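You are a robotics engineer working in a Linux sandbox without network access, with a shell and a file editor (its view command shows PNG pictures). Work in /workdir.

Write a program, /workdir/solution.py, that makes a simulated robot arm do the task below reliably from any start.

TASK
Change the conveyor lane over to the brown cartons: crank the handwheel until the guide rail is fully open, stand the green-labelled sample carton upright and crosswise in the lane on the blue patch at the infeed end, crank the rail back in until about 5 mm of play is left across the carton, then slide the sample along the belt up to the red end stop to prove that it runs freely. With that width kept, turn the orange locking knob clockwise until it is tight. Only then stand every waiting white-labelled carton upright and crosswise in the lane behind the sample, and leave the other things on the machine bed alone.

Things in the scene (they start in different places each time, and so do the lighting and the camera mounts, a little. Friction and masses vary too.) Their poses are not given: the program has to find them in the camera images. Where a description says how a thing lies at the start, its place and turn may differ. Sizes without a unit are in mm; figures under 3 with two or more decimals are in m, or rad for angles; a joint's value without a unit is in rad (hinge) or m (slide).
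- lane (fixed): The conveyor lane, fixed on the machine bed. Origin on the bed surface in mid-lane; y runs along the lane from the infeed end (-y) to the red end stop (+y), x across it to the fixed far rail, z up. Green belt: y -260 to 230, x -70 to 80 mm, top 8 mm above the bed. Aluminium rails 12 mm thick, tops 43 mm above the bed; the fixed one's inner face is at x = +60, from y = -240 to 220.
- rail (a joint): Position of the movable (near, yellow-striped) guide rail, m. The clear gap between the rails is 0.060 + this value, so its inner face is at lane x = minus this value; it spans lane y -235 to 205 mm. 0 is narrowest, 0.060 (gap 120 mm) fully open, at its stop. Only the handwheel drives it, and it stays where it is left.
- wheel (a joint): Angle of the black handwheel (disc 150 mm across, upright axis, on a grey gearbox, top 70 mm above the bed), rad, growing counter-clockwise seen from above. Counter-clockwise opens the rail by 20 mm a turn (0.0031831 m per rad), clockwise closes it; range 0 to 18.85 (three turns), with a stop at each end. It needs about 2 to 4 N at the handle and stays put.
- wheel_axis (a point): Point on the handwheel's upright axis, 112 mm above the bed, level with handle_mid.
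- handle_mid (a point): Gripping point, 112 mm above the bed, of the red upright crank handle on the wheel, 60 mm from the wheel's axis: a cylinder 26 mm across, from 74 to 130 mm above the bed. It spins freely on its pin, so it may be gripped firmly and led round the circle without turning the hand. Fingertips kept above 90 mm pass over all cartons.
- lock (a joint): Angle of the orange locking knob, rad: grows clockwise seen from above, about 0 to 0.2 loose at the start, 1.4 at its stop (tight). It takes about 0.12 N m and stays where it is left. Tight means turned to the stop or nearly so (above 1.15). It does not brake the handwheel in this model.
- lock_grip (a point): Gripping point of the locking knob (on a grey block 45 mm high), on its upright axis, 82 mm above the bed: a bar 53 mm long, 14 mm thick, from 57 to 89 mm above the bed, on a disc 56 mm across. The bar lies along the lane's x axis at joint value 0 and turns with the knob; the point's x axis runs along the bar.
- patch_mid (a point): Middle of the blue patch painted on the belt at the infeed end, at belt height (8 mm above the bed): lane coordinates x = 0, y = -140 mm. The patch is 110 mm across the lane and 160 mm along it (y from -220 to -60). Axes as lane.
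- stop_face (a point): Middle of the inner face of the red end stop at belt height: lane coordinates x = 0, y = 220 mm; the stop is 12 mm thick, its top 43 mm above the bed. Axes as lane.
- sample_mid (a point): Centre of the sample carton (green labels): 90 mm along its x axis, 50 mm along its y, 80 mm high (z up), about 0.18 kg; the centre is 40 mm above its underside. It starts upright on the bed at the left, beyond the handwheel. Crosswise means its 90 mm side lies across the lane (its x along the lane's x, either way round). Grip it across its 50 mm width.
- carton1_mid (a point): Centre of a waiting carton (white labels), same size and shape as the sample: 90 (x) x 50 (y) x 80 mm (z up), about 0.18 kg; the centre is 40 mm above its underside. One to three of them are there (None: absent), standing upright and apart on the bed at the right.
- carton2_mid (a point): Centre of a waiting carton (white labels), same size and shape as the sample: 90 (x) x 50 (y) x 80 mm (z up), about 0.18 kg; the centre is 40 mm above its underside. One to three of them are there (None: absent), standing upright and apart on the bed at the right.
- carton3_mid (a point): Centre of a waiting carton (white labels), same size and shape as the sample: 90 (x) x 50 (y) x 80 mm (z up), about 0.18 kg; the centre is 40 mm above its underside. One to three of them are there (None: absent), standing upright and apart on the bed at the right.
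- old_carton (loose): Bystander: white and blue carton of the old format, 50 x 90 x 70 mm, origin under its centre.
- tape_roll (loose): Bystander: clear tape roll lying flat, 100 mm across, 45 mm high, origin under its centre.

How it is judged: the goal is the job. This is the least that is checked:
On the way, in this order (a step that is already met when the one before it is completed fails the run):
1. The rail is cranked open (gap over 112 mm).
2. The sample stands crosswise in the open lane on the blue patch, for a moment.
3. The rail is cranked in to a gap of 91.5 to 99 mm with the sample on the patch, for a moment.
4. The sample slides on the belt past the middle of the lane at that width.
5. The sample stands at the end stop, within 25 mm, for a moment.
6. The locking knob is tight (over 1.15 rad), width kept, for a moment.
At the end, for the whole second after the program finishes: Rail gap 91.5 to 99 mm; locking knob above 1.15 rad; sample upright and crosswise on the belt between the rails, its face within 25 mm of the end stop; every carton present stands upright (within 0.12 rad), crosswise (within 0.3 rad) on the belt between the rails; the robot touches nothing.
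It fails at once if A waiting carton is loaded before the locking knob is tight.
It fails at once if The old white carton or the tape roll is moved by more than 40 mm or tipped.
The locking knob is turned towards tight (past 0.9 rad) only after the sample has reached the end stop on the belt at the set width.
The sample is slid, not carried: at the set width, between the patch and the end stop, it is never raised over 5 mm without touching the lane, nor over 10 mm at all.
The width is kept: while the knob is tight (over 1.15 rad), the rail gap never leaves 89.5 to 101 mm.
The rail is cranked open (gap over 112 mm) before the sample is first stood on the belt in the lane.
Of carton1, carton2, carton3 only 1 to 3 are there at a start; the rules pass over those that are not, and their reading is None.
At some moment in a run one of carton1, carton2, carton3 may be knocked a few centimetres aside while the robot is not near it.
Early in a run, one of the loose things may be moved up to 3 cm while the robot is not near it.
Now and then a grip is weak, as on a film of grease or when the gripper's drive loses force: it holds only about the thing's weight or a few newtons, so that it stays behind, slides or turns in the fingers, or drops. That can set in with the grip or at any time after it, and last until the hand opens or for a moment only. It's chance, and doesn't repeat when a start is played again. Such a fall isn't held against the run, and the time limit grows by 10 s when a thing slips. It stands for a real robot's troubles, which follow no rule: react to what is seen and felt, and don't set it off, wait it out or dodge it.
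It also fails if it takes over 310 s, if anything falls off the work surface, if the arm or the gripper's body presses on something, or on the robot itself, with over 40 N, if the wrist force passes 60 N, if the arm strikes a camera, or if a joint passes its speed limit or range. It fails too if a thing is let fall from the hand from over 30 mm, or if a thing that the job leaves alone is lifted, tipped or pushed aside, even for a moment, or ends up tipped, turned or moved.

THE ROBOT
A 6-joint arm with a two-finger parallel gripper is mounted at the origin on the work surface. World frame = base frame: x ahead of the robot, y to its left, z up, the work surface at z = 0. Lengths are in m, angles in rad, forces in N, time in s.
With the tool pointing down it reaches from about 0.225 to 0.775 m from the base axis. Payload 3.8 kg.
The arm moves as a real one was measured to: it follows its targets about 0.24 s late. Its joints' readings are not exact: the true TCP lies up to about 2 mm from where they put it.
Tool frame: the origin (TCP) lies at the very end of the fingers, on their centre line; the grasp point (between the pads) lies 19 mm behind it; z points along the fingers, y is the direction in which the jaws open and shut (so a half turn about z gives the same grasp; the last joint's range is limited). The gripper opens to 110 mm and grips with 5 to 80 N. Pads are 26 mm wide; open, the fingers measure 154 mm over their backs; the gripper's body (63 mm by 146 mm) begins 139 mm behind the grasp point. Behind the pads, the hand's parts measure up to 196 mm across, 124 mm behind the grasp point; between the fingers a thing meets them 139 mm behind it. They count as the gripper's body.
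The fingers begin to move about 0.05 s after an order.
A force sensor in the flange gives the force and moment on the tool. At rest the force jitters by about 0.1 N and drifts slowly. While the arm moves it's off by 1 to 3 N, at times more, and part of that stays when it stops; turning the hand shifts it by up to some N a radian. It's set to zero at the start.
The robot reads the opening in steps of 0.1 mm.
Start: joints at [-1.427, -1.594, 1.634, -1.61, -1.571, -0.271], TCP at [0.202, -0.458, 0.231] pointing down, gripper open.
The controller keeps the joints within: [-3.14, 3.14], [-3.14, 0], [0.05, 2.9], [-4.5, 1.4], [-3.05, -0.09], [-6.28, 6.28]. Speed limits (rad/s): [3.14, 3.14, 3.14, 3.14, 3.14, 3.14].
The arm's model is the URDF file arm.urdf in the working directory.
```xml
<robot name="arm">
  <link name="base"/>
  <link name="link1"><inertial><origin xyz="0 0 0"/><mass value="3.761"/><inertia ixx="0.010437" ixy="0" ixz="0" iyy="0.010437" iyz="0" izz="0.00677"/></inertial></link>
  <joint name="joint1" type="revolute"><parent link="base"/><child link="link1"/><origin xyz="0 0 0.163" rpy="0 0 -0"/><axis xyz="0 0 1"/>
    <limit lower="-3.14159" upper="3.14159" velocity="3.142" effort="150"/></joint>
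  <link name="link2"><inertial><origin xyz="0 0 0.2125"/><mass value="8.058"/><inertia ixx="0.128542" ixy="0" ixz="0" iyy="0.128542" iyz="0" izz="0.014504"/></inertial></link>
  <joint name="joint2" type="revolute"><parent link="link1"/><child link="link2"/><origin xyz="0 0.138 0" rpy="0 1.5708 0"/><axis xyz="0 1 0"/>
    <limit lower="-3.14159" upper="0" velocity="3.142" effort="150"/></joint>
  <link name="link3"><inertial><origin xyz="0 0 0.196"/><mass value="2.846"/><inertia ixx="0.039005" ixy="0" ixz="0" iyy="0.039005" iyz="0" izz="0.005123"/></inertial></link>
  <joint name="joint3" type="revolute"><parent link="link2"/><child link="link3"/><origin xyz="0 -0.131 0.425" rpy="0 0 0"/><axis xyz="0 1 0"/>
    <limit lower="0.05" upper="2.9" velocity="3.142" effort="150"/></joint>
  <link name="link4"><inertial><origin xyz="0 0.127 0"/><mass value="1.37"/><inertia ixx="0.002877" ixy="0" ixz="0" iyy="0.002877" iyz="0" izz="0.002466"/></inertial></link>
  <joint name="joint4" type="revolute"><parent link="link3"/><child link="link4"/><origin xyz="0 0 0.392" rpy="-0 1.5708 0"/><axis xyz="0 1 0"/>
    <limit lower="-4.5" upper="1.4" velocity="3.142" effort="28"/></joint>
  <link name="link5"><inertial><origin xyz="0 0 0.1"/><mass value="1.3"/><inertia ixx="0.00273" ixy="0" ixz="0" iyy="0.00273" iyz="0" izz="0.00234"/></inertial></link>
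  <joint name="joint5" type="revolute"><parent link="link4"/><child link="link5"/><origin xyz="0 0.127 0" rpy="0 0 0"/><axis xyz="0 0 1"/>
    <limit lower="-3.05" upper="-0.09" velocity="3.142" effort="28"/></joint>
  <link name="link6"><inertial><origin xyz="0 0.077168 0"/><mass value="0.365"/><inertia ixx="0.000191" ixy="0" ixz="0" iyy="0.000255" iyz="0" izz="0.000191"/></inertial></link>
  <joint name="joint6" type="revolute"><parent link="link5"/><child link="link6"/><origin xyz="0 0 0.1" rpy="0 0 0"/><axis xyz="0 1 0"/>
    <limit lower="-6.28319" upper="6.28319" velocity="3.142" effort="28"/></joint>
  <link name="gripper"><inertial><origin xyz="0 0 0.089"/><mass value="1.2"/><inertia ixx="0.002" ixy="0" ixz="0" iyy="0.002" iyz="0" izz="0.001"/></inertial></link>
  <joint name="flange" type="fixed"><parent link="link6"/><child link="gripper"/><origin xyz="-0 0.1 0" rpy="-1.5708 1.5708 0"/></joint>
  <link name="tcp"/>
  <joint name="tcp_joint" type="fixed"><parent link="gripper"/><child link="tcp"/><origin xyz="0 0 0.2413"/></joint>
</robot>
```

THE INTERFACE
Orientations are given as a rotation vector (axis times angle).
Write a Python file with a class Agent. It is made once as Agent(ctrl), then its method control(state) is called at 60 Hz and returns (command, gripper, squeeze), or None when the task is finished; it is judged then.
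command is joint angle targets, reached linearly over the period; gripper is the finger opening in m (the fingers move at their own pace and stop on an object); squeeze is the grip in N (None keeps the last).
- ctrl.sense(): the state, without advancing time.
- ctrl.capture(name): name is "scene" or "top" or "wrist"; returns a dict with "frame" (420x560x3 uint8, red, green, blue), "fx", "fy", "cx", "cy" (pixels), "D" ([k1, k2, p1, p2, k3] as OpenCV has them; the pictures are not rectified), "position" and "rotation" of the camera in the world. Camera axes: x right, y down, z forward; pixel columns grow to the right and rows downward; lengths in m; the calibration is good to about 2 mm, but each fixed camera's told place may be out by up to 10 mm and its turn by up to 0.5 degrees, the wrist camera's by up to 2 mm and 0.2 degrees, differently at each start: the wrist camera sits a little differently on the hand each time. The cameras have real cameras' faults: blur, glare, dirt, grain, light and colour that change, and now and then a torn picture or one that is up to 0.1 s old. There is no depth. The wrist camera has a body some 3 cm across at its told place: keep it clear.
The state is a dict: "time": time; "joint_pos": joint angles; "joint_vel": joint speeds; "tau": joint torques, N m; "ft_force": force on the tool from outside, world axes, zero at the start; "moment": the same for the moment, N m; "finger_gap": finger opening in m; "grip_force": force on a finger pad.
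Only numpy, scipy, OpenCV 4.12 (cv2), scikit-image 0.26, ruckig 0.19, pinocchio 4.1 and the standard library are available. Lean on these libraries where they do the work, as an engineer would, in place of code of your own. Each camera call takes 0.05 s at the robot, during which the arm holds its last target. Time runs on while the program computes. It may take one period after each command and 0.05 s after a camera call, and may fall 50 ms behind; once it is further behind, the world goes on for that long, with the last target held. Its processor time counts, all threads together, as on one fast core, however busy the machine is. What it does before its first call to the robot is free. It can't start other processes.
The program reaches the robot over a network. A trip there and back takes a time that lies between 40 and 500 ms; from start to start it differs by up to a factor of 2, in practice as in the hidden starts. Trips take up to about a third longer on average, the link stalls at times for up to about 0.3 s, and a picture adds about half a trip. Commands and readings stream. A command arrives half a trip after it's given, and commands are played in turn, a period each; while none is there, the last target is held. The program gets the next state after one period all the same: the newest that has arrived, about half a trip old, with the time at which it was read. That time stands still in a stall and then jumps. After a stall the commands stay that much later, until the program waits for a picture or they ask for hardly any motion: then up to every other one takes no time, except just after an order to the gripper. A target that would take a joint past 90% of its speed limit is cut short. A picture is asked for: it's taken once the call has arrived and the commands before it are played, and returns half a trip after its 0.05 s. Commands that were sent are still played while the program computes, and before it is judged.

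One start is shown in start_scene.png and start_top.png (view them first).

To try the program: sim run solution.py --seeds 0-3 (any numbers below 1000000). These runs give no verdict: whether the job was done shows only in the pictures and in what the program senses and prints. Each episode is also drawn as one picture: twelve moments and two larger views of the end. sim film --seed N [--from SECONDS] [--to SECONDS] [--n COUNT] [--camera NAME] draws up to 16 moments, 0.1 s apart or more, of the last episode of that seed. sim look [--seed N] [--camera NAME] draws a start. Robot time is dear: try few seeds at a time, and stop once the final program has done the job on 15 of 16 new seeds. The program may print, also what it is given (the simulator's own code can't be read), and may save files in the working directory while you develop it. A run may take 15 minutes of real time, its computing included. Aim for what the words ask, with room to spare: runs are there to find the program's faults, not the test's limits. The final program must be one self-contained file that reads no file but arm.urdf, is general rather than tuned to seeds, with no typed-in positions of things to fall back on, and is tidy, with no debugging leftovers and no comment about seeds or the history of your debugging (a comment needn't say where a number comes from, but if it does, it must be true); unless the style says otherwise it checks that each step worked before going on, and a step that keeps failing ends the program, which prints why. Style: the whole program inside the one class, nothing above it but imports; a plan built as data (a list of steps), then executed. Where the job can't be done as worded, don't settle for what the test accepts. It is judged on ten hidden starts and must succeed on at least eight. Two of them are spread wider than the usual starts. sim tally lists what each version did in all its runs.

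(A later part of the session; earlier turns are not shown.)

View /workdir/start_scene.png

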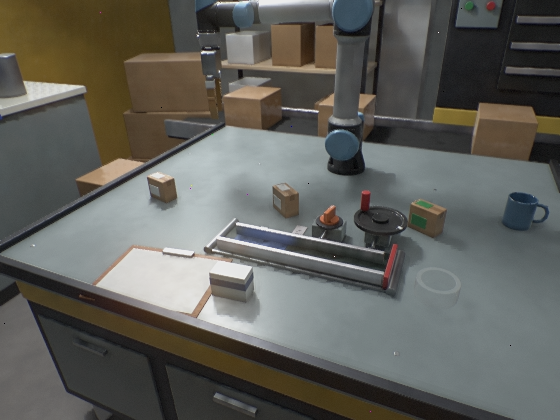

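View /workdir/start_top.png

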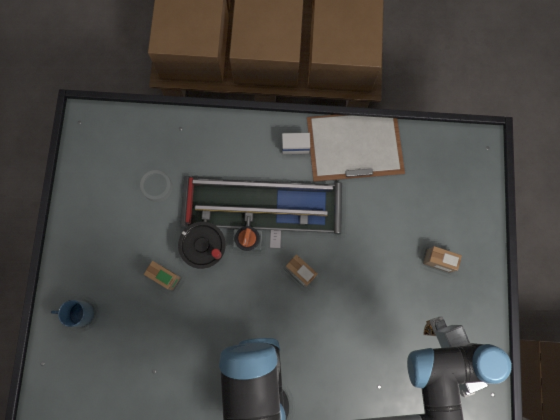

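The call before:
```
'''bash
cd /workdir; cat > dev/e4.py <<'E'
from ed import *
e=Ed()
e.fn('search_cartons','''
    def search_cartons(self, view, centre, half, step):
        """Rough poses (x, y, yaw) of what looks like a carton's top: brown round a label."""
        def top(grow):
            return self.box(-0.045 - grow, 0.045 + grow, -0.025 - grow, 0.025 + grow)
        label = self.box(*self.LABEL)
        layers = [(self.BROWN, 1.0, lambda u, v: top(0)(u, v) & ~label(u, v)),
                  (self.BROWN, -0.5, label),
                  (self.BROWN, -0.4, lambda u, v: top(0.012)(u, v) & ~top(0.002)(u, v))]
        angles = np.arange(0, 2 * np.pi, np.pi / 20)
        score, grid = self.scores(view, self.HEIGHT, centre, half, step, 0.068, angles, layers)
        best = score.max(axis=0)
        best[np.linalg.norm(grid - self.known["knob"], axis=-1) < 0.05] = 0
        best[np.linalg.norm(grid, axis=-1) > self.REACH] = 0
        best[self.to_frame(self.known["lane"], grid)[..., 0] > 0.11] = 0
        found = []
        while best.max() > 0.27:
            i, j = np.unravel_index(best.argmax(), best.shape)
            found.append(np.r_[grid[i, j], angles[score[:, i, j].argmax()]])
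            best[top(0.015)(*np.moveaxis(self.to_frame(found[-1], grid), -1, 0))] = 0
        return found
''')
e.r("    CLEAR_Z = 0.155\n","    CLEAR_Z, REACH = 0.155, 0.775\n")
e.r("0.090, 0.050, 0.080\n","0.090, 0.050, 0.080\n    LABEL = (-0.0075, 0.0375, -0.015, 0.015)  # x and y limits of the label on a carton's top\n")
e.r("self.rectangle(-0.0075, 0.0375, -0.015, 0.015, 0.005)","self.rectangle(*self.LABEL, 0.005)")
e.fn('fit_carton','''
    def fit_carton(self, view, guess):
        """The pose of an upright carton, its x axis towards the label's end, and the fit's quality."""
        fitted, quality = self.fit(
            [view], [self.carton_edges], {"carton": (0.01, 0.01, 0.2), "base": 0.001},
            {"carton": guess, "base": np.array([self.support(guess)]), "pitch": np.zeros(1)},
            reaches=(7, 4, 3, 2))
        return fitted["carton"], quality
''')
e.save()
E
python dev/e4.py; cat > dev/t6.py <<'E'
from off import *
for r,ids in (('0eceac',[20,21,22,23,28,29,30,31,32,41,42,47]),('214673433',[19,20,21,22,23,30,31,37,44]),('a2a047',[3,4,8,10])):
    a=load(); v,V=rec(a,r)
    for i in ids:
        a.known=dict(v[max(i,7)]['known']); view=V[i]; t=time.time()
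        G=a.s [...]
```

```text
0eceac 20 [(-0.031, -0.348, 0.92), (-0.02, -0.311, 0.37), (-0.255, -0.239, 0.59), (-0.076, -0.369, 0.08), (-0.202, -0.215, 0.13), (0.114, -0.133, 0.17), (-0.09, -0.319, 0.15), (0.045, -0.318, 0.08), (-0.222, -0.183, 0.04), (0.064, -0.12, 0.12), (-0.261, -0.182, 0.09), (-0.071, -0.275, 0.03), (0.087, -0.067, 0.09), (-0.028, -0.26, 0.07)] 0.85
0eceac 21 [(-0.188, -0.288, 0.73), (-0.256, -0.242, 0.62), (-0.032, -0.346, 1.0), (-0.094, -0.323, 0.18), (-0.193, -0.241, 0.15), (-0.043, -0.306, 0.1), (-0.077, -0.366, 0.11), (-0.248, -0.28, 0.28), (-0.206, -0.332, 0.07), (-0.244, -0.207, 0.33), (-0.038, -0.384, 0.07)] 0.58
0eceac 22 [(-0.256, -0.242, 0.97), (-0.186, -0.29, 0.56), (-0.251, -0.286, 0.18), (-0.198, -0.248, 0.37), (-0.214, -0.329, 0.03), (-0.243, -0.195, 0.06)] 0.35
0eceac 23 [(-0.017, -0.309, 0.65), (-0.12, -0.283, 0.0), (-0.128, -0.23, 0.11), (-0.031, -0.347, 1.0), (0.041, -0.333, 0.05), (-0.163, -0.259, 0.0), (0.089, -0.144, 0.39), (0.114, -0.087, 0.19), (0.027, -0.287, 0.06)] 0.45
0eceac 28 [(0.012, 0.1, 0.88), (-0.255, -0.239, 0.58), (0.01, 0.06, 0.08), (-0.049, 0.084, 0.13), (-0.197, -0.219, 0.08), (0.105, -0.123, 0.07), (-0.218, -0.181, 0.02), (0.004, 0.139, 0.24), (-0.021, 0.041, 0.27), (-0.261, -0.182, 0.09), (0.063, -0.119, 0.08), (0.085, -0.065, 0.13)] 0.72
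0eceac 29 [(-0.189, -0.288, 0.72), (-0.256, -0.242, 0.6), (-0.189, -0.247, 0.22), (-0.247, -0.279, 0.27), (-0.244, -0.207, 0.33), (-0.206, -0.332, 0.07), (-0.128, -0.283, 0.17)] 0.42
0eceac 30 [(0.013, 0.1, 1.0), (0.01, 0.193, 0.71), (-0.043, 0.193, 0.46), (-0.049, 0.1, 0.22), (0.108, -0.091, 0.1), (-0.019, 0.063, 0.28), (-0.069, 0.043, 0.13), (-0.019, 0.155, 0.18), (-0.015, 0.232, 0.13), (0.029, 0.154, 0.1), (-0.099, 0.082, 0.09), (0.086, -0.037, 0.12), (0.075, -0.124, 0.17)] 0.75
0eceac 31 [(0.026, 0.097, 0.11), (-0.127, -0.273, 0.16), (0.043, 0.045, 0.13), (0.095, -0.127, 0.19), (-0.071, -0.24, 0.08), (-0.016, 0.069, 0.17), (0.076, 0.083, 0.09)] 0.4
0eceac 32 [(-0.256, -0.242, 0.94), (-0.186, -0.29, 0.75), (-0.251, -0.284, 0.24), (-0.189, -0.248, 0.27), (-0.242, -0.196, 0.07), (-0.201, -0.33, 0.13)] 0.32
0eceac 41 [(0.013, -0.066, 1.0), (0.012, 0.1, 0.9), (-0.04, -0.066, 0.35), (-0.008, 0.047, 0.27), (-0.255, -0.239, 0.57), (0.037, 0.041, 0.15), (-0.197, -0.219, 0.14), (0.063, -0.107, 0.21), (-0.044, 0.106, 0.19), (-0.008, -0.02, 0.22), (0.085, -0.075, 0.13), (-0.02, -0.105, 0.34), (-0.222, -0.183, 0.04), (0.012, 0.146, 0.43), (-0.266, -0.183, 0.12), (0.082, -0.16, 0.35), (-0.052, 0.068, 0.08)] 0.95
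0eceac 42 [(-0.256, -0.242, 0.66), (-0.195, -0.235, 0.13), (-0.244, -0.208, 0.35), (-0.23, -0.281, 0.08), (-0.296, -0.278, 0.07)] 0.31
0eceac 47 [(0.013, -0.17, 0.78), (0.013, -0.066, 1.0), (0.012, 0.1, 0.89), (-0.04, -0.065, 0.36), (0.032, -0.124, 0.28), (-0.009, 0.041, 0.23), (0.037, 0.041, 0.15), (-0.007, -0.111, 0.26), (0.1, -0.13, 0.11), (0.041, -0.207, 0.12), (-0.044, 0.106, 0.17), (-0.008, -0.02, 0.22), (0.012, 0.146, 0.43), (0.086, -0.066, 0.14), (-0.056, 0.062, 0.08), (-0.04, -0.169, 0.29)] 0.89
214673433 19 [(0.01, 0.195, 0.82), (0.108, -0.126, 0.07), (-0.014, 0.232, 0.11), (0.011, 0.155, 0.14), (0.061, 0.168, 0.1), (-0.082, -0.009, 0.12), (-0.051, 0.178, 0.18), (-0.009, 0.098, 0.01), (0.09, -0.314, 0.06), (-0.009, 0.055, 0.0), (0.084, -0.212, 0.12), (0.066, -0.156, 0.02), (-0.075, 0.082, 0.03), (-0.023, -0.016, 0.23), (-0.13, -0.02, 0.03), (0.107, -0.246, 0.06)] 0.8
214673433 20 [(-0.135, -0.498, 0.98), (-0.287, -0.335, 0.85), (-0.103, -0.465, 0.06), (-0.207, -0.359, 0.17), (-0.144, -0.547, 0.31), (-0.338, -0.32, 0.46), (-0.293, -0.298, 0.19), (-0.312, -0.355, 0.36), (-0.091, -0.528, 0.3), (-0.129, -0.437, 0.09), (-0.218, -0.321, 0.12), (-0.163, -0.244, 0.02), (-0.066, -0.5, 0.0), (0.074, -0.257, 0.12), (-0.262, -0.378, 0.06), (0.106, -0.196, 0.14), (-0.163, -0.299, 0.15)] 0.88
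214673433 21 [(-0.177, -0.233, 0.88), (-0.29, -0.337, 0.61), (-0.136, -0.498, 1.0), (-0.171, -0.286, 0.34), (-0.092, -0.472, 0.08), (-0.185, -0.439, 0.06), (-0.353, -0.319, 0.21), (-0.092, -0.528, 0.3), (-0.132, -0.247, 0.2), (-0.137, -0.44, 0.06), (-0.141, -0.541, 0.2), (-0.317, -0.359, 0.17), (-0.29, -0.29, 0.06), (-0.235, -0.352, 0.11), (-0.208, -0.253, 0.15), (-0.183, -0.172, 0.21), (-0.142, -0.012, 0.04), (-0.205, -0.488, 0.03), (-0.283, -0.371, 0.22), (-0.212, -0.217, 0.16), (-0.142, -0.212, 0.2)] 1.07
214673433 22 [(-0.135, -0.498, 1.0), (-0.177, -0.233, 0.93), (-0.167, -0.318, 0.19), (-0.091, -0.527, 0.36), (-0.137, -0.536, 0.15), (-0.182, -0.18, 0.56), (-0.101, -0.482, 0.16), (-0.126, -0.281, 0.05), (-0.188, -0.464, 0.14), (-0.214, -0.269, 0.05), (-0.133, -0.461, 0.15), (-0.14, -0.242, 0.03), (-0.17, -0.514, 0.16), (-0.225, -0.217, 0.14)] 0.6
214673433 23 [(-0.176, -0.232, 0.91), (-0.131, -0.276, 0.11), (-0.174, -0.286, 0.22), (-0.14, -0.176, 0.14), (0.013, 0.139, 0.37), (0.095, -0.18, 0.17), (0.025, 0.099, 0.29), (-0.222, -0.257, 0.29), (0.008, 0.063, 0.0), (0.095, -0.234, 0.1), (-0.091, -0.23, 0.09), (0.102, -0.136, 0.07), (-0.054, 0.085, 0.03), (-0.185, -0.171, 0.09), (-0.035, 0.05, 0.0)] 0.72
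214673433 30 [(0.01, 0.195, 0.77), (0.067, 0.039, 0.23), (-0.006, 0.096, 0.13), (0.108, -0.126, 0.07), (-0.01, 0.231, 0.23), (0.04, 0.073, 0.47), (0.061, 0.168, 0.1), (-0.015, -0.005, 0.21), (-0.082, -0.01, 0.11), (0.04, -0.015, 0.51), (-0.051, 0.178, 0.16), (-0.076, 0.059, 0.21), (0.086, -0.315, 0.03), (0.084, -0.212, 0.14), (0.071, -0.151, 0.1), (-0.13, -0.019, 0.04), (0.106, -0.241, 0.08)] 0.91
214673433 31 [(-0.135, -0.498, 1.0), (-0.287, -0.335, 0.86), (-0.097, -0.459, 0.12), (-0.207, -0.359, 0.17), (-0.144, -0.547, 0.31), (-0.338, -0.32, 0.44), (-0.293, -0.298, 0.16), (-0.312, -0.355, 0.38), (-0.091, -0.528, 0.3), (-0.218, -0.32, 0.13), (-0.129, -0.437, 0.09), (-0.077, -0.502, 0.07), (0.074, -0.256, 0.11), (-0.262, -0.378, 0.06), (0.107, -0.194, 0.19)] 0.8
214673433 37 [(0.01, 0.195, 0.78), (0.012, -0.066, 0.99), (0.067, 0.039, 0.23), (-0.041, -0.068, 0.33), (-0.006, 0.096, 0.1), (0.108, -0.126, 0.07), (-0.012, 0.232, 0.1), (0.04, 0.073, 0.47), (0.044, -0.017, 0.11), (-0.014, -0.097, 0.17), (0.061, 0.168, 0.11), (-0.082, -0.008, 0.1), (0.073, -0.066, 0.2), (-0.02, -0.005, 0.28), (-0.051, 0.178, 0.18), (0.09, -0.312, 0.03), (0.084, -0.212, 0.12), (-0.076, 0.059, 0.25), (0.04, -0.107, 0.34), (0.076, -0.166, 0.07), (-0.13, -0.019, 0.04), (0.104, -0.238, 0.13)] 1.19
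214673433 44 [(0.01, 0.195, 0.74), (0.012, -0.17, 0.97), (0.04, -0.129, 0.51), (0.012, -0.066, 1.0), (0.067, 0.039, 0.23), (-0.041, -0.068, 0.32), (-0.006, 0.096, 0.11), (0.108, -0.126, 0.08), (-0.01, 0.231, 0.23), (0.04, 0.073, 0.47), (-0.018, -0.128, 0.39), (0.044, -0.017, 0.11), (0.063, 0.157, 0.11), (0.038, -0.205, 0.19), (-0.078, -0.0, 0.14), (-0.018, -0.004, 0.38), (0.081, -0.067, 0.19), (-0.051, 0.178, 0.17), (0.09, -0.314, 0.05), (-0.02, -0.204, 0.16), (-0.076, 0.059, 0.19), (-0.12, -0.024, 0.09), (0.087, -0.21, 0.11), (-0.068, 0.103, 0.04)] 1.23
a2a047 3 [(-0.136, 0.077, 0.04), (-0.09, 0.075, 0.15), (-0.151, 0.322, 0.27)] 0.25
a2a047 4 [(-0.14, 0.311, 0.15), (-0.106, 0.079, 0.15), (-0.158, 0.262, 0.07), (-0.115, 0.257, 0.09)] 0.33
a2a047 8 [(-0.16, 0.344, 0.86), (-0.202, 0.377, 0.33), (-0.198, 0.331, 0.23), (-0.147, 0.387, 0.08)] 0.25
a2a047 10 [(-0.16, 0.343, 0.95), (-0.203, 0.377, 0.29), (-0.199, 0.328, 0.2), (-0.143, 0.389, 0.06), (-0.112, 0.305, 0.19)] 0.28
0 [-0.113  0.031] [-0.15   0.173] [(-0.16, 0.34, 0.87, 0.3), (-0.17, -0.28, 1.0, 0.0), (-0.01, -0.49, 1.0, 0.0), (-0.18, -0.23, 0.31, 0.0), (-0.06, -0.46, 0.28, 0.0), (-0.01, -0.53, 0.21, 0.0), (-0.2, 0.33, 0.17, 0.1), (-0.21, 0.38, 0.24, 0.0), (-0.3, -0.57, 0.23, 0.0), (-0.21, -0.26, 0.15, 0.0), (-0.06, -0.52, 0.37, 0.0), (-0.03, -0.43, 0.28, 0.0), (0.1, -0.14, 0.13, 0.0), (0.1, -0.19, 0.16, 0.0), (-0.15, 0.01, 0.19, 0.0), (-0.17, 0.4, 0.22, 0.0), (-0.48, -0.83, 0.11, 0.0), (-0.4, -0.82, 0.07, 0.0), (-0.35, -0.82, 0.06, 0.0), (-0.44, -0.82, 0.07, 0.0), (-0.17, 0.3, 0.19, 0.3), (0.11, -0.25, 0.09, 0.0), (-0.15, -0.26, 0.16, 0.0), (-0.14, 0.05, 0.13, 0.0), (-0.17, -0.33, 0.29, 0.0), (-0.35, -0.53, 0.27, 0.0)]
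1 [-0.112  0.032] [-0.144  0.173] [(-0.05, 0.31, 0.78, 0.3), (-0.25, -0.39, 0.76, 0.0), (-0.17, -0.23, 0.86, 0.0), (-0.13, -0.49, 0.82, 0.0), (-0.09, 0.29, 0.12, 0.0), (-0.16, -0.29, 0.2, 0.0), (-0.25, -0.37, 0.13, 0.0), (-0.1, -0.53, 0.23, 0.0), (-0.19, -0.43, 0.27, 0.0), (-0.39, -0.46, 0.19, 0.0), (-0.3, -0.37, 0.35, 0.0), (0.05, -0.15, 0.11, 0.0), (-0.06, 0.26, 0.37, 0.0), (-0.02, 0.3, 0.18, 0.1), (-0.14, -0.53, 0.29, 0.0), (-0.2, -0.25, 0.16, 0.0), (-0.11, -0.47, 0.16, 0.0), (0.07, -0.23, 0.19, 0.0), (-0.15, -0.24, 0.24, 0.0), (-0.27, -0.42, 0.33, 0.0), (-0.37, -0.53, 0.22, 0.0), (-0.18, -0.17, 0.24, 0.0), (-0.51, -0.73, 0.06, 0.0), (-0.48, -0.74, 0.07, 0.0), (-0.14, 0.06, 0.14, 0.0), (-0.6, -0.73, 0.11, 0.0), (0.08, -0.13, 0.35, 0.0), (-0.14, 0.01, 0.14, 0.0), (-0.12, -0.42, 0.15, 0.0)]
2 [-0.117  0.033] [-0.153  0.165] [(-0.14, 0.32, 0.7, 0.3), (-0.25, -0.24, 0.87, 0.0), (-0.16, -0.31, 0.76, 0.0), (-0.04, -0.34, 0.84, 0.0), (-0.08, -0.31, 0.55, 0.0), (-0.05, -0.31, 0.33, 0.0), (-0.17, -0.28, 0.23, 0.0), (-0.19, 0.31, 0.44, 0.0), (-0.34, -0.5, 0.38, 0.0), (0.1, -0.11, 0.45, 0.0), (-0.24, -0.19, 0.29, 0.0), (-0.16, 0.29, 0.34, 0.0), (-0.22, -0.31, 0.52, 0.0), (0.07, -0.17, 0.34, 0.0), (-0.15, 0.35, 0.43, 0.1), (0.08, -0.07, 0.33, 0.0), (-0.15, 0.02, 0.36, 0.0), (-0.06, -0.36, 0.32, 0.0), (-0.2, -0.23, 0.41, 0.0), (0.04, -0.12, 0.39, 0.0), (-0.14, 0.06, 0.29, 0.0), (-0.18, -0.34, 0.36, 0.0), (-0.48, -0.73, 0.34, 0.0), (-0.28, -0.19, 0.23, 0.0), (-0.38, -0.45, 0.21, 0.0)]
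3 [-0.118  0.035] [-0.156  0.169] [(-0.05, 0.36, 0.7, 0.3), (-0.0, -0.41, 0.84, 0.0), (-0.04, 0.31, 0.3, 0.0), (-0.03, -0.41, 0.18, 0.0), (-0.32, -0.52, 0.3, 0.0), (-0.01, 0.34, 0.17, 0.0), (-0.52, -0.76, 0.21, 0.0), (-0.06, 0.31, 0.18, 0.0), (-0.39, -0.76, 0.16, 0.0), (0.02, -0.45, 0.2, 0.0), (-0.44, -0.76, 0.11, 0.0), (0.1, -0.14, 0.12, 0.0), (-0.49, -0.77, 0.11, 0.0), (-0.15, 0.02, 0.3, 0.0), (-0.01, -0.48, 0.22, 0.0), (-0.56, -0.77, 0.05, 0.0), (0.11, -0.24, 0.14, 0.0), (-0.04, -0.36, 0.2, 0.0), (-0.15, 0.05, 0.18, 0.0), (0.11, -0.18, 0.18, 0.0), (0.02, -0.36, 0.07, 0.0)]
4 [-0.11  0.03] [-0.145  0.17 ] [(-0.2, -0.19, 0.73, 0.0), (-0.05, 0.32, 0.79, 0.3), (-0.03, -0.34, 1.0, 0.0), (-0.1, 0.34, 0.36, 0.0), (-0.57, -0.75, 0.0, 0.0), (-0.05, -0.28, 0.17, 0.0), (-0.05, 0.36, 0.12, 0.0), (-0.22, -0.17, 0.26, 0.0), (-0.36, -0.7, 0.18, 0.0), (0.01, -0.35, 0.15, 0.0), (-0.51, -0.71, 0.11, 0.0), (-0.2, -0.13, 0.34, 0.0), (-0.41, -0.71, 0.09, 0.0), (-0.06, 0.29, 0.23, 0.1), (-0.44, -0.71, 0.07, 0.0), (0.05, -0.1, 0.16, 0.0), (0.08, -0.15, 0.49, 0.0), (0.06, -0.04, 0.14, 0.0), (-0.17, -0.18, 0.24, 0.0), (0.11, -0.29, 0.12, 0.0), (-0.15, 0.04, 0.15, 0.0), (-0.33, -0.75, 0.09, 0.0), (-0.09, -0.31, 0.26, 0.0), (-0.02, -0.28, 0.11, 0.0), (-0.14, 0.01, 0.15, 0.0), (-0.21, -0.24, 0.19, 0.0), (-0.32, -0.42, 0.14, 0.0), (-0.54, -0.71, 0.11, 0.0)]
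5 [-0.113  0.034] [-0.147  0.17 ] [(-0.11, 0.35, 0.82, 0.3), (-0.16, -0.16, 0.88, 0.0), (-0.23, -0.3, 0.91, 0.0), (-0.04, -0.47, 0.96, 0.0), (-0.28, -0.26, 0.37, 0.0), (-0.21, -0.14, 0.38, 0.0), (-0.12, 0.3, 0.34, 0.0), (-0.08, -0.45, 0.19, 0.0), (-0.33, -0.57, 0.28, 0.0), (-0.07, -0.53, 0.23, 0.0), (-0.22, -0.26, 0.06, 0.0), (-0.13, 0.33, 0.26, 0.1), (-0.08, -0.42, 0.2, 0.0), (-0.02, -0.51, 0.23, 0.0), (-0.18, -0.19, 0.18, 0.0), (-0.08, 0.32, 0.19, 0.0), (0.1, -0.2, 0.29, 0.0), (-0.16, -0.12, 0.16, 0.0), (0.09, -0.27, 0.12, 0.0), (-0.26, -0.32, 0.09, 0.0), (-0.14, 0.01, 0.18, 0.0), (-0.1, -0.17, 0.37, 0.0), (-0.19, -0.33, 0.3, 0.0), (-0.01, -0.42, 0.26, 0.0), (0.08, -0.14, 0.31, 0.0), (-0.1, -0.49, 0.15, 0.0), (-0.15, 0.05, 0.14, 0.0), (-0.38, -0.54, 0.28, 0.0)]
6 [-0.118  0.032] [-0.147  0.172] [(-0.13, 0.39, 0.77, 0.3), (-0.22, -0.22, 0.79, 0.0), (-0.18, -0.09, 0.81, 0.0), (-0.08, -0.38, 0.9, 0.0), (-0.1, -0.31, 0.42, 0.0), (-0.17, 0.38, 0.36, 0.1), (-0.16, -0.23, 0.46, 0.0), (-0.15, -0.09, 0.43, 0.0), (-0.39, -0.67, 0.37, 0.0), (-0.55, -0.68, 0.34, 0.0), (-0.19, -0.18, 0.35, 0.0), (0.07, -0.06, 0.48, 0.0), (-0.44, -0.67, 0.29, 0.0), (-0.15, 0.44, 0.48, 0.0), (-0.12, -0.36, 0.31, 0.0), (-0.48, -0.67, 0.37, 0.0), (-0.06, -0.33, 0.38, 0.0), (0.08, -0.13, 0.46, 0.0), (-0.2, -0.04, 0.36, 0.0), (-0.2, -0.25, 0.5, 0.0), (-0.27, -0.22, 0.45, 0.0), (-0.11, 0.42, 0.54, 0.1), (0.09, -0.24, 0.29, 0.0), (-0.17, 0.34, 0.39, 0.1), (-0.16, 0.06, 0.48, 0.0), (0.1, -0.04, 0.41, 0.0), (-0.59, -0.7, 0.37, 0.0), (-0.17, -0.04, 0.4, 0.0), (-0.35, -0.43, 0.38, 0.0), (-0.06, -0.44, 0.35, 0.0), (-0.25, -0.16, 0.43, 0.0), (-0.11, 0.34, 0.48, 0.2), (-0.23, -0.09, 0.46, 0.0)]
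7 [-0.117  0.032] [-0.155  0.175] [(-0.18, 0.35, 1.0, 0.3), (-0.15, -0.37, 0.88, 0.0), (-0.07, -0.54, 0.8, 0.0), (-0.21, 0.31, 0.4, 0.0), (-0.19, -0.33, 0.41, 0.0), (-0.05, -0.48, 0.14, 0.0), (-0.09, -0.51, 0.22, 0.0), (-0.56, -0.91, 0.0, 0.0), (-0.37, -0.86, 0.15, 0.0), (-0.17, 0.31, 0.13, 0.0), (-0.15, -0.32, 0.14, 0.0), (-0.33, -0.61, 0.33, 0.0), (-0.2, -0.37, 0.14, 0.0), (-0.04, -0.52, 0.26, 0.0), (0.09, -0.2, 0.14, 0.0), (-0.14, 0.01, 0.15, 0.0), (0.09, -0.31, 0.29, 0.0), (-0.22, 0.35, 0.14, 0.0), (-0.09, -0.48, 0.09, 0.0), (0.11, -0.42, 0.31, 0.0), (-0.51, -0.87, 0.09, 0.0), (-0.4, -0.86, 0.09, 0.0), (-0.15, 0.04, 0.13, 0.0), (-0.16, 0.4, 0.34, 0.2), (-0.45, -0.87, 0.06, 0.0), (-0.05, -0.59, 0.22, 0.0), (0.06, -0.24, 0.23, 0.0)]
8 [-0.121  0.029] [-0.156  0.166] [(-0.11, 0.36, 0.81, 0.3), (-0.17, -0.15, 0.78, 0.0), (-0.25, -0.25, 0.88, 0.0), (-0.07, -0.43, 0.85, 0.0), (-0.12, 0.31, 0.29, 0.0), (-0.06, -0.38, 0.35, 0.0), (-0.26, -0.2, 0.39, 0.0), (-0.03, -0.4, 0.17, 0.0), (-0.1, -0.41, 0.11, 0.0), (-0.17, -0.18, 0.27, 0.0), (-0.08, 0.35, 0.2, 0.1), (-0.27, -0.23, 0.22, 0.0), (-0.57, -0.78, 0.21, 0.0), (0.1, -0.15, 0.16, 0.0), (-0.2, -0.13, 0.18, 0.0), (-0.15, 0.34, 0.12, 0.0), (-0.22, -0.21, 0.18, 0.0), (-0.15, 0.0, 0.17, 0.0), (-0.32, -0.5, 0.17, 0.0), (-0.52, -0.73, 0.14, 0.0), (-0.12, -0.13, 0.21, 0.0), (-0.09, -0.36, 0.12, 0.0), (-0.34, -0.77, 0.06, 0.0), (0.1, -0.19, 0.2, 0.0), (-0.08, 0.0, 0.12, 0.0), (-0.45, -0.79, 0.07, 0.0), (-0.37, -0.77, 0.11, 0.0), (-0.23, -0.31, 0.27, 0.0), (-0.15, 0.04, 0.13, 0.0), (-0.48, -0.79, 0.12, 0.0), (-0.11, 0.41, 0.27, 0.2)]
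9 [-0.116  0.031] [-0.15   0.167] [(-0.22, -0.27, 0.91, 0.0), (-0.11, 0.38, 0.79, 0.3), (-0.1, 0.33, 0.63, 0.0), (0.1, -0.17, 0.37, 0.0), (-0.35, -0.52, 0.45, 0.0), (-0.18, -0.32, 0.51, 0.0), (-0.23, -0.31, 0.44, 0.0), (-0.15, 0.33, 0.32, 0.0), (-0.26, -0.23, 0.47, 0.0), (-0.18, -0.26, 0.41, 0.0), (-0.07, 0.36, 0.42, 0.0), (-0.5, -0.77, 0.43, 0.0), (0.07, -0.23, 0.46, 0.0), (-0.46, -0.76, 0.4, 0.0), (-0.15, -0.01, 0.36, 0.0), (0.08, -0.14, 0.45, 0.0), (-0.39, -0.48, 0.3, 0.0)]
10 [-0.115  0.033] [-0.151  0.171] [(-0.17, 0.36, 0.7, 0.3), (-0.2, -0.07, 0.88, 0.0), (-0.23, -0.24, 0.69, 0.0), (-0.23, 0.36, 0.33, 0.0), (-0.24, -0.04, 0.38, 0.0), (-0.36, -0.68, 0.14, 0.0), (-0.35, -0.44, 0.2, 0.0), (-0.24, -0.3, 0.21, 0.0), (-0.23, -0.08, 0.31, 0.0), (-0.19, 0.32, 0.18, 0.1), (-0.4, -0.68, 0.1, 0.0), (-0.46, -0.68, 0.12, 0.0), (-0.18, 0.39, 0.37, 0.1), (0.09, -0.02, 0.26, 0.0), (-0.52, -0.69, 0.11, 0.0), (-0.16, -0.1, 0.32, 0.0), (-0.21, -0.19, 0.18, 0.0), (0.08, -0.12, 0.34, 0.0), (-0.21, -0.27, 0.31, 0.0), (-0.19, -0.04, 0.17, 0.0), (-0.15, 0.04, 0.19, 0.0), (0.04, -0.06, 0.23, 0.0), (-0.29, -0.25, 0.15, 0.0), (-0.57, -0.7, 0.12, 0.0), (-0.25, -0.21, 0.21, 0.0), (-0.12, -0.0, 0.17, 0.0), (-0.39, -0.4, 0.21, 0.0), (-0.57, -0.74, 0.14, 0.0), (-0.31, -0.67, 0.12, 0.0), (-0.33, -0.39, 0.19, 0.0), (-0.12, 0.35, 0.17, 0.2)]
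< truncated lines 37-53 >
....0), (-0.15, 0.05, 0.11, 0.0)]
28 [-0.114  0.037] [-0.151  0.182] [(-0.21, 0.54, 1.0, 0.3), (-0.25, -0.16, 0.77, 0.0), (-0.14, -0.31, 0.94, 0.0), (-0.23, 0.47, 0.19, 0.0), (-0.18, -0.27, 0.35, 0.0), (-0.3, -0.16, 0.26, 0.0), (-0.19, -0.31, 0.14, 0.0), (-0.26, -0.14, 0.16, 0.0), (-0.19, 0.5, 0.12, 0.0), (0.09, -0.08, 0.26, 0.0), (-0.15, -0.26, 0.13, 0.0), (-0.38, -0.69, 0.1, 0.0), (-0.25, 0.52, 0.13, 0.0), (-0.26, -0.19, 0.33, 0.0), (0.07, -0.14, 0.2, 0.0), (-0.53, -0.7, 0.13, 0.0), (-0.1, -0.35, 0.32, 0.0), (-0.51, -0.7, 0.08, 0.0), (-0.15, 0.05, 0.19, 0.0), (-0.44, -0.69, 0.08, 0.0), (0.11, -0.03, 0.13, 0.0), (-0.14, 0.02, 0.15, 0.0), (-0.19, -0.17, 0.18, 0.0), (-0.35, -0.44, 0.29, 0.0), (-0.19, 0.53, 0.18, 0.1), (-0.2, 0.59, 0.24, 0.2)]
29 [-0.118  0.029] [-0.156  0.166] [(-0.2, 0.48, 0.93, 0.3), (-0.15, -0.1, 0.93, 0.0), (-0.15, -0.4, 1.0, 0.0), (-0.09, -0.5, 1.0, 0.0), (-0.17, -0.37, 0.16, 0.0), (-0.2, 0.43, 0.14, 0.0), (-0.11, -0.44, 0.16, 0.0), (-0.33, -0.5, 0.18, 0.0), (-0.16, 0.5, 0.27, 0.1), (-0.1, -0.11, 0.21, 0.0), (-0.11, -0.37, 0.35, 0.0), (-0.17, -0.14, 0.16, 0.0), (-0.1, -0.54, 0.26, 0.0), (0.09, -0.11, 0.15, 0.0), (-0.2, -0.35, 0.2, 0.0), (0.11, -0.19, 0.15, 0.0), (-0.18, -0.05, 0.27, 0.0), (-0.15, -0.47, 0.18, 0.0), (-0.04, -0.45, 0.06, 0.0), (-0.16, 0.44, 0.37, 0.0), (-0.25, 0.44, 0.21, 0.1), (-0.12, -0.15, 0.34, 0.0), (-0.14, -0.51, 0.36, 0.0), (0.11, -0.08, 0.1, 0.0), (-0.15, 0.04, 0.18, 0.0), (-0.2, -0.42, 0.26, 0.0), (-0.12, -0.35, 0.11, 0.0), (-0.14, 0.0, 0.17, 0.0), (-0.21, -0.12, 0.14, 0.0), (-0.22, 0.53, 0.18, 0.1), (-0.37, -0.46, 0.23, 0.0), (-0.07, 0.03, 0.3, 0.0)]
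30 [-0.117  0.033] [-0.153  0.174] [(-0.23, -0.29, 0.88, 0.0), (-0.26, -0.42, 0.85, 0.0), (-0.22, 0.36, 0.88, 0.3), (-0.26, 0.33, 0.15, 0.0), (-0.22, -0.37, 0.18, 0.0), (-0.21, 0.4, 0.23, 0.0), (-0.27, -0.31, 0.16, 0.0), (-0.21, -0.44, 0.23, 0.0), (-0.4, -0.78, 0.05, 0.0), (0.1, -0.12, 0.17, 0.0), (-0.23, 0.3, 0.13, 0.1), (-0.26, -0.38, 0.4, 0.0), (0.07, -0.23, 0.24, 0.0), (-0.55, -0.76, 0.14, 0.0), (-0.52, -0.77, 0.08, 0.0), (-0.21, -0.31, 0.26, 0.0), (-0.25, -0.45, 0.28, 0.0), (-0.45, -0.77, 0.09, 0.0), (0.06, -0.18, 0.17, 0.0), (-0.26, 0.39, 0.29, 0.0), (-0.15, 0.05, 0.16, 0.0), (-0.15, 0.02, 0.19, 0.0), (-0.36, -0.52, 0.21, 0.0), (0.1, -0.33, 0.07, 0.0), (-0.23, -0.23, 0.29, 0.0)]
31 [-0.113  0.028] [-0.147  0.167] [(-0.2, -0.08, 0.85, 0.0), (-0.1, -0.37, 0.97, 0.0), (-0.23, 0.33, 0.88, 0.3), (-0.13, -0.33, 0.56, 0.0), (-0.27, 0.32, 0.35, 0.0), (-0.24, -0.09, 0.39, 0.0), (-0.27, 0.37, 0.32, 0.0), (-0.43, -0.73, 0.2, 0.0), (-0.14, -0.37, 0.46, 0.0), (-0.22, -0.13, 0.49, 0.0), (-0.23, 0.37, 0.52, 0.1), (-0.49, -0.73, 0.39, 0.0), (-0.09, -0.33, 0.36, 0.0), (-0.54, -0.73, 0.37, 0.0), (0.09, -0.1, 0.31, 0.0), (-0.15, 0.04, 0.47, 0.0), (-0.18, -0.12, 0.37, 0.0), (0.08, -0.15, 0.26, 0.0), (-0.14, -0.02, 0.54, 0.0), (-0.34, -0.49, 0.4, 0.0), (0.07, -0.21, 0.38, 0.0)]
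32 [-0.115  0.026] [-0.153  0.166] [(-0.18, -0.23, 0.73, 0.0), (-0.06, 0.31, 0.67, 0.3), (-0.14, -0.45, 0.79, 0.0), (-0.14, -0.4, 0.26, 0.0), (-0.23, -0.23, 0.34, 0.0), (-0.05, 0.38, 0.2, 0.0), (-0.2, -0.19, 0.13, 0.0), (-0.16, -0.42, 0.21, 0.0), (-0.35, -0.51, 0.14, 0.0), (-0.11, -0.43, 0.19, 0.0), (-0.19, -0.26, 0.28, 0.0), (0.1, -0.13, 0.29, 0.0), (-0.1, 0.34, 0.16, 0.1), (0.08, -0.21, 0.27, 0.0), (-0.03, 0.33, 0.29, 0.1), (-0.11, -0.45, 0.17, 0.0), (-0.15, 0.01, 0.14, 0.0)]
33 [-0.116  0.028] [-0.15   0.173] [(-0.07, 0.55, 0.83, 0.3), (-0.15, -0.14, 0.85, 0.0), (-0.16, -0.09, 0.17, 0.0), (-0.36, -0.4, 0.19, 0.0), (-0.12, -0.16, 0.22, 0.0), (-0.09, 0.5, 0.37, 0.2), (0.07, -0.03, 0.13, 0.0), (-0.09, 0.58, 0.17, 0.1), (-0.15, 0.04, 0.16, 0.0), (0.08, -0.09, 0.48, 0.0), (-0.04, 0.54, 0.21, 0.2), (-0.45, -0.64, 0.06, 0.0), (-0.39, -0.64, 0.08, 0.0), (-0.14, 0.0, 0.16, 0.0), (-0.48, -0.64, 0.07, 0.0), (-0.21, -0.11, 0.17, 0.0), (0.1, 0.02, 0.13, 0.0), (-0.54, -0.64, 0.14, 0.0), (-0.38, -0.36, 0.14, 0.0), (-0.1, -0.11, 0.43, 0.0), (-0.2, -0.17, 0.18, 0.0), (-0.13, 0.53, 0.08, 0.0), (-0.34, -0.35, 0.17, 0.0), (-0.04, 0.5, 0.07, 0.2)]
34 [-0.116  0.037] [-0.15   0.179] [(-0.18, 0.45, 0.79, 0.3), (-0.13, -0.35, 0.71, 0.0), (-0.1, -0.35, 0.26, 0.0), (-0.18, 0.42, 0.2, 0.1), (-0.57, -0.67, 0.13, 0.0), (-0.17, -0.32, 0.26, 0.0), (0.08, -0.1, 0.2, 0.0), (0.08, -0.16, 0.28, 0.0), (-0.07, -0.4, 0.2, 0.0), (-0.13, -0.39, 0.3, 0.0), (-0.36, -0.44, 0.31, 0.0), (-0.16, 0.48, 0.23, 0.1), (-0.54, -0.68, 0.03, 0.0), (-0.12, 0.45, 0.26, 0.0), (-0.15, 0.02, 0.16, 0.0), (0.09, -0.06, 0.13, 0.0), (-0.61, -0.68, 0.03, 0.0), (-0.14, 0.06, 0.16, 0.0), (-0.13, -0.33, 0.16, 0.0), (-0.24, 0.44, 0.12, 0.1), (-0.07, 0.01, 0.17, 0.0)]
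35 [-0.116  0.031] [-0.15   0.173] [(-0.14, 0.57, 0.82, 0.3), (-0.23, -0.1, 0.88, 0.0), (-0.43, -0.63, 0.07, 0.0), (-0.6, -0.62, 0.18, 0.0), (0.08, -0.06, 0.14, 0.0), (-0.48, -0.63, 0.08, 0.0), (-0.18, 0.59, 0.15, 0.1), (-0.53, -0.62, 0.08, 0.0), (-0.15, 0.49, 0.19, 0.0), (-0.23, -0.16, 0.31, 0.0), (-0.24, -0.04, 0.26, 0.0), (0.08, -0.12, 0.55, 0.0), (-0.11, 0.59, 0.24, 0.1), (-0.27, -0.12, 0.16, 0.0), (-0.13, 0.65, 0.2, 0.0), (-0.21, -0.11, 0.26, 0.0), (0.11, 0.01, 0.28, 0.0), (-0.15, 0.02, 0.18, 0.0), (-0.18, 0.57, 0.3, 0.0), (-0.63, -0.62, 0.1, 0.0), (-0.13, 0.06, 0.18, 0.0), (-0.38, -0.39, 0.2, 0.0), (-0.28, -0.08, 0.1, 0.0), (-0.1, 0.52, 0.09, 0.1), (-0.21, -0.08, 0.27, 0.0)]
36 [-0.115  0.029] [-0.153  0.166] [(-0.18, 0.3, 0.72, 0.3), (-0.22, -0.25, 0.76, 0.0), (-0.25, -0.42, 0.86, 0.0), (-0.12, -0.54, 0.8, 0.0), (-0.12, -0.49, 0.3, 0.0), (-0.21, -0.2, 0.29, 0.0), (-0.18, 0.27, 0.11, 0.0), (-0.19, 0.33, 0.32, 0.1), (-0.36, -0.76, 0.31, 0.0), (-0.53, -0.76, 0.19, 0.0), (-0.23, -0.45, 0.29, 0.0), (-0.25, -0.23, 0.16, 0.0), (-0.24, -0.38, 0.19, 0.0), (-0.42, -0.75, 0.11, 0.0), (-0.47, -0.76, 0.08, 0.0), (-0.08, -0.53, 0.17, 0.0), (-0.33, -0.52, 0.33, 0.0), (-0.2, -0.24, 0.27, 0.0), (-0.15, -0.52, 0.18, 0.0), (-0.15, 0.02, 0.19, 0.0), (-0.23, 0.29, 0.35, 0.0), (-0.2, -0.41, 0.32, 0.0), (-0.56, -0.76, 0.09, 0.0), (0.1, -0.13, 0.13, 0.0), (-0.31, -0.42, 0.19, 0.0), (-0.23, -0.3, 0.21, 0.0), (-0.11, -0.59, 0.23, 0.0), (-0.15, 0.05, 0.14, 0.0), (0.1, -0.18, 0.14, 0.0), (-0.28, -0.36, 0.18, 0.0), (-0.13, 0.32, 0.2, 0.2), (-0.22, 0.26, 0.09, 0.0), (-0.14, 0.25, 0.15, 0.0), (-0.31, -0.75, 0.09, 0.0)]
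37 [-0.113  0.031] [-0.147  0.173] [(-0.13, 0.34, 0.88, 0.3), (-0.27, -0.2, 0.91, 0.0), (-0.14, -0.42, 1.0, 0.0), (-0.16, -0.34, 0.28, 0.0), (-0.36, -0.39, 0.29, 0.0), (-0.24, -0.26, 0.27, 0.0), (-0.08, 0.38, 0.29, 0.0), (-0.16, -0.4, 0.26, 0.0), (-0.12, -0.37, 0.1, 0.0), (-0.1, 0.32, 0.17, 0.1), (0.08, 0.0, 0.19, 0.0), (-0.29, -0.23, 0.16, 0.0), (0.08, -0.1, 0.26, 0.0), (-0.13, 0.38, 0.16, 0.1), (-0.18, 0.31, 0.33, 0.2), (-0.31, -0.13, 0.17, 0.0), (-0.23, -0.2, 0.16, 0.0), (0.08, -0.05, 0.17, 0.0), (-0.13, 0.06, 0.26, 0.0), (-0.14, 0.0, 0.16, 0.0)]
38 [-0.115  0.029] [-0.153  0.172] [(-0.08, 0.57, 0.79, 0.3), (-0.22, -0.11, 0.68, 0.0), (-0.16, -0.37, 1.0, 0.0), (-0.17, -0.35, 0.18, 0.0), (-0.55, -0.62, 0.13, 0.0), (-0.41, -0.62, 0.09, 0.0), (-0.06, 0.63, 0.23, 0.0), (-0.09, 0.5, 0.15, 0.0), (-0.52, -0.62, 0.16, 0.0), (-0.44, -0.6, 0.07, 0.0), (0.08, -0.02, 0.19, 0.0), (-0.19, -0.13, 0.3, 0.0), (-0.11, 0.6, 0.17, 0.1), (-0.13, -0.4, 0.19, 0.0), (-0.22, -0.17, 0.22, 0.0), (-0.25, -0.12, 0.16, 0.0), (-0.2, -0.05, 0.16, 0.0), (-0.11, -0.35, 0.3, 0.0), (0.08, -0.09, 0.21, 0.0), (0.1, 0.03, 0.07, 0.0), (-0.59, -0.63, 0.06, 0.0), (-0.04, 0.59, 0.29, 0.1), (-0.35, -0.38, 0.21, 0.0), (-0.15, 0.04, 0.24, 0.0), (-0.2, -0.32, 0.28, 0.0), (-0.12, 0.54, 0.14, 0.1), (-0.21, -0.38, 0.26, 0.0), (-0.05, 0.52, 0.09, 0.1), (-0.26, -0.06, 0.1, 0.0), (-0.13, -0.32, 0.14, 0.0), (-0.14, 0.01, 0.14, 0.0)]
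39 [-0.115  0.035] [-0.153  0.175] [(-0.11, 0.4, 0.74, 0.3), (-0.18, -0.09, 0.94, 0.0), (-0.25, -0.35, 0.78, 0.0), (-0.01, -0.38, 0.92, 0.0), (-0.07, 0.38, 0.15, 0.0), (-0.36, -0.78, 0.09, 0.0), (-0.02, -0.34, 0.2, 0.0), (-0.19, -0.11, 0.27, 0.0), (-0.53, -0.78, 0.14, 0.0), (-0.48, -0.78, 0.08, 0.0), (-0.2, -0.34, 0.23, 0.0), (-0.1, 0.44, 0.24, 0.1), (-0.41, -0.78, 0.11, 0.0), (0.09, -0.14, 0.32, 0.0), (0.02, -0.33, 0.34, 0.0), (-0.15, 0.37, 0.24, 0.2), (-0.23, -0.11, 0.36, 0.0), (-0.24, -0.32, 0.28, 0.0), (-0.09, 0.37, 0.33, 0.0), (-0.13, -0.07, 0.32, 0.0), (-0.21, -0.06, 0.16, 0.0), (-0.04, -0.38, 0.31, 0.0), (-0.06, 0.44, 0.18, 0.0), (-0.57, -0.81, 0.08, 0.0), (-0.15, 0.02, 0.2, 0.0), (-0.3, -0.36, 0.17, 0.0), (-0.23, -0.38, 0.29, 0.0), (0.1, -0.19, 0.19, 0.0), (-0.28, -0.32, 0.2, 0.0)]
40 [-0.117  0.037] [-0.15  0.17] [(-0.16, 0.34, 0.73, 0.3), (-0.24, -0.15, 0.84, 0.0), (-0.24, -0.27, 0.87, 0.0), (-0.08, -0.4, 1.0, 0.0), (-0.05, -0.44, 0.35, 0.0), (-0.21, -0.16, 0.23, 0.0), (-0.29, -0.23, 0.15, 0.0), (-0.19, 0.34, 0.15, 0.0), (-0.13, -0.33, 0.2, 0.0), (-0.35, -0.45, 0.21, 0.0), (0.09, -0.07, 0.38, 0.0), (-0.38, -0.69, 0.08, 0.0), (-0.24, -0.31, 0.21, 0.0), (-0.26, -0.11, 0.13, 0.0), (-0.53, -0.7, 0.14, 0.0), (-0.46, -0.69, 0.07, 0.0), (-0.52, -0.7, 0.17, 0.0), (-0.14, 0.37, 0.29, 0.1), (-0.02, -0.38, 0.16, 0.0), (-0.19, 0.39, 0.19, 0.0), (-0.24, -0.23, 0.31, 0.0), (0.04, -0.07, 0.24, 0.0), (-0.09, -0.43, 0.16, 0.0), (-0.14, 0.01, 0.12, 0.0), (0.07, -0.13, 0.29, 0.0), (-0.15, 0.06, 0.15, 0.0), (-0.29, -0.29, 0.31, 0.0), (-0.2, -0.12, 0.34, 0.0), (0.11, -0.15, 0.12, 0.0), (-0.12, 0.28, 0.08, 0.1), (-0.14, -0.37, 0.14, 0.0), (-0.34, -0.41, 0.19, 0.0), (-0.19, 0.29, 0.16, 0.0), (-0.29, -0.11, 0.17, 0.0), (0.1, -0.01, 0.47, 0.0), (-0.59, -0.7, 0.02, 0.0), (0.08, -0.23, 0.38, 0.0), (-0.29, -0.18, 0.15, 0.0), (-0.07, -0.34, 0.07, 0.0)]
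41 [-0.116  0.031] [-0.153  0.17 ] [(-0.16, 0.38, 0.78, 0.3), (-0.24, -0.25, 0.88, 0.0), (-0.16, 0.33, 0.13, 0.0), (-0.23, -0.32, 0.26, 0.0), (-0.27, -0.28, 0.16, 0.0), (-0.47, -0.67, 0.08, 0.0), (-0.12, 0.38, 0.33, 0.1), (0.08, -0.08, 0.23, 0.0), (-0.26, -0.2, 0.28, 0.0), (0.06, -0.16, 0.22, 0.0), (-0.5, -0.66, 0.07, 0.0), (-0.13, 0.33, 0.28, 0.0), (-0.56, -0.66, 0.07, 0.0), (-0.62, -0.66, 0.14, 0.0), (0.07, -0.05, 0.15, 0.0), (-0.21, -0.26, 0.16, 0.0), (-0.15, 0.05, 0.19, 0.0), (-0.15, 0.01, 0.15, 0.0), (-0.19, 0.42, 0.15, 0.2), (-0.28, -0.25, 0.05, 0.0), (-0.21, 0.36, 0.17, 0.0)]
42 [-0.115  0.026] [-0.153  0.169] [(-0.03, 0.41, 0.85, 0.3), (-0.23, -0.28, 0.78, 0.0), (-0.18, -0.14, 0.65, 0.0), (-0.16, -0.43, 0.82, 0.0), (-0.05, 0.39, 0.14, 0.1), (-0.37, -0.65, 0.26, 0.0), (-0.24, -0.13, 0.28, 0.0), (-0.27, -0.27, 0.16, 0.0), (-0.19, -0.43, 0.16, 0.0), (0.01, 0.41, 0.27, 0.1), (-0.26, -0.33, 0.2, 0.0), (-0.55, -0.65, 0.16, 0.0), (-0.42, -0.65, 0.09, 0.0), (-0.47, -0.65, 0.08, 0.0), (-0.14, -0.47, 0.2, 0.0), (-0.19, -0.38, 0.15, 0.0), (0.07, -0.06, 0.09, 0.0), (-0.2, -0.17, 0.29, 0.0), (0.09, -0.13, 0.24, 0.0), (-0.2, -0.11, 0.14, 0.0), (-0.18, -0.24, 0.13, 0.0), (-0.34, -0.42, 0.23, 0.0), (-0.01, 0.36, 0.3, 0.0), (-0.2, -0.48, 0.17, 0.0), (-0.6, -0.69, 0.04, 0.0), (-0.11, -0.37, 0.14, 0.0), (0.11, -0.01, 0.14, 0.0), (-0.11, -0.15, 0.19, 0.0), (-0.26, -0.22, 0.13, 0.0), (-0.05, 0.46, 0.18, 0.2), (-0.15, 0.04, 0.18, 0.0), (-0.0, 0.36, 0.31, 0.0)]
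43 [-0.12   0.027] [-0.156  0.168] [(-0.13, 0.32, 0.89, 0.3), (-0.23, -0.04, 1.0, 0.0), (-0.23, -0.16, 0.85, 0.0), (-0.17, -0.28, 1.0, 0.0), (-0.2, -0.23, 0.26, 0.0), (-0.1, 0.38, 0.28, 0.0), (-0.39, -0.42, 0.2, 0.0), (-0.17, -0.19, 0.29, 0.0), (-0.24, -0.01, 0.16, 0.0), (0.11, -0.1, 0.18, 0.0), (-0.59, -0.66, 0.14, 0.0), (-0.44, -0.66, 0.18, 0.0), (-0.56, -0.66, 0.08, 0.0), (-0.21, -0.27, 0.1, 0.0), (-0.52, -0.66, 0.07, 0.0), (-0.1, 0.32, 0.16, 0.1), (-0.19, -0.14, 0.16, 0.0), (0.07, -0.13, 0.24, 0.0), (-0.45, -0.67, 0.16, 0.0), (-0.28, -0.14, 0.26, 0.0), (-0.28, -0.04, 0.37, 0.0), (-0.16, 0.27, 0.32, 0.2), (0.07, -0.05, 0.29, 0.0), (-0.24, -0.1, 0.27, 0.0), (-0.15, -0.25, 0.14, 0.0), (-0.15, 0.01, 0.2, 0.0), (-0.16, 0.34, 0.13, 0.1), (-0.16, -0.34, 0.32, 0.0), (-0.64, -0.66, 0.06, 0.0), (-0.17, -0.04, 0.29, 0.0), (0.06, -0.09, 0.15, 0.0), (-0.14, 0.06, 0.17, 0.0), (-0.42, -0.38, 0.11, 0.0), (-0.08, 0.06, 0.27, 0.1), (-0.38, -0.38, 0.18, 0.0)]
44 [-0.118  0.035] [-0.153  0.173] [(-0.04, 0.4, 0.74, 0.3), (0.02, -0.41, 1.0, 0.0), (-0.0, -0.36, 0.17, 0.0), (-0.32, -0.49, 0.29, 0.0), (0.03, 0.42, 0.21, 0.0), (0.05, -0.43, 0.16, 0.0), (-0.04, -0.38, 0.27, 0.0), (-0.01, 0.37, 0.16, 0.1), (0.06, -0.38, 0.37, 0.0), (-0.02, 0.44, 0.22, 0.1), (-0.15, 0.02, 0.16, 0.0), (-0.41, -0.73, 0.07, 0.0), (-0.15, 0.05, 0.16, 0.0), (-0.3, -0.45, 0.15, 0.0), (-0.09, 0.4, 0.2, 0.2), (-0.53, -0.72, 0.14, 0.0), (-0.03, -0.45, 0.26, 0.0)]
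45 [-0.115  0.026] [-0.15   0.169] [(-0.15, 0.33, 0.78, 0.3), (-0.2, -0.03, 1.0, 0.0), (-0.22, -0.24, 1.0, 0.0), (-0.25, -0.2, 0.37, 0.0), (-0.23, 0.02, 0.41, 0.0), (-0.4, -0.66, 0.17, 0.0), (-0.13, 0.36, 0.31, 0.1), (-0.1, 0.32, 0.21, 0.0), (-0.24, -0.04, 0.06, 0.0), (-0.53, -0.66, 0.2, 0.0), (-0.14, 0.3, 0.19, 0.1), (-0.26, -0.24, 0.21, 0.0), (-0.2, -0.21, 0.16, 0.0), (-0.46, -0.66, 0.18, 0.0), (-0.57, -0.66, 0.15, 0.0), (0.08, -0.07, 0.18, 0.0), (-0.36, -0.42, 0.22, 0.0), (0.08, -0.13, 0.5, 0.0), (-0.18, -0.01, 0.23, 0.0), (-0.21, 0.34, 0.19, 0.2), (-0.19, -0.29, 0.27, 0.0), (-0.61, -0.68, 0.14, 0.0), (0.09, -0.03, 0.18, 0.0), (-0.18, -0.08, 0.31, 0.0), (-0.14, 0.05, 0.21, 0.0), (-0.19, 0.28, 0.19, 0.0)]
46 [-0.114  0.03 ] [-0.147  0.168] [(-0.17, 0.41, 0.94, 0.3), (-0.26, -0.2, 0.78, 0.0), (-0.09, -0.41, 0.82, 0.0), (-0.13, -0.37, 0.32, 0.0), (-0.28, -0.16, 0.16, 0.0), (-0.19, 0.44, 0.16, 0.1), (-0.12, -0.42, 0.23, 0.0), (-0.13, 0.47, 0.27, 0.0), (-0.31, -0.2, 0.29, 0.0), (-0.21, 0.34, 0.18, 0.0), (-0.28, -0.23, 0.33, 0.0), (-0.08, -0.37, 0.16, 0.0), (0.08, -0.11, 0.12, 0.0), (-0.35, -0.44, 0.2, 0.0), (-0.15, 0.04, 0.16, 0.0), (0.09, -0.16, 0.3, 0.0), (-0.54, -0.69, 0.14, 0.0), (-0.11, 0.4, 0.18, 0.0), (-0.14, 0.0, 0.15, 0.0), (-0.51, -0.69, 0.07, 0.0), (0.09, -0.04, 0.16, 0.0), (-0.21, -0.21, 0.18, 0.0), (-0.4, -0.69, 0.09, 0.0), (-0.16, 0.35, 0.07, 0.1), (-0.47, -0.69, 0.03, 0.0)]
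47 [-0.118  0.032] [-0.153  0.169] [(-0.28, 0.34, 0.92, 0.3), (-0.19, -0.31, 0.87, 0.0), (-0.12, -0.39, 0.86, 0.0), (-0.02, -0.48, 0.79, 0.0), (-0.04, -0.42, 0.15, 0.0), (-0.13, -0.33, 0.29, 0.0), (-0.06, -0.45, 0.17, 0.0), (-0.07, -0.37, 0.3, 0.0), (-0.33, -0.57, 0.24, 0.0), (0.09, -0.17, 0.15, 0.0), (-0.31, 0.36, 0.16, 0.1), (0.01, -0.45, 0.26, 0.0), (0.09, -0.26, 0.33, 0.0), (-0.16, -0.28, 0.15, 0.0), (-0.18, -0.34, 0.3, 0.0), (-0.28, 0.41, 0.27, 0.0), (0.09, -0.21, 0.16, 0.0), (-0.29, 0.29, 0.32, 0.2), (-0.25, 0.36, 0.16, 0.1), (-0.15, 0.02, 0.19, 0.0), (-0.24, -0.29, 0.24, 0.0), (-0.15, 0.06, 0.13, 0.0), (-0.36, -0.54, 0.15, 0.0)]
```

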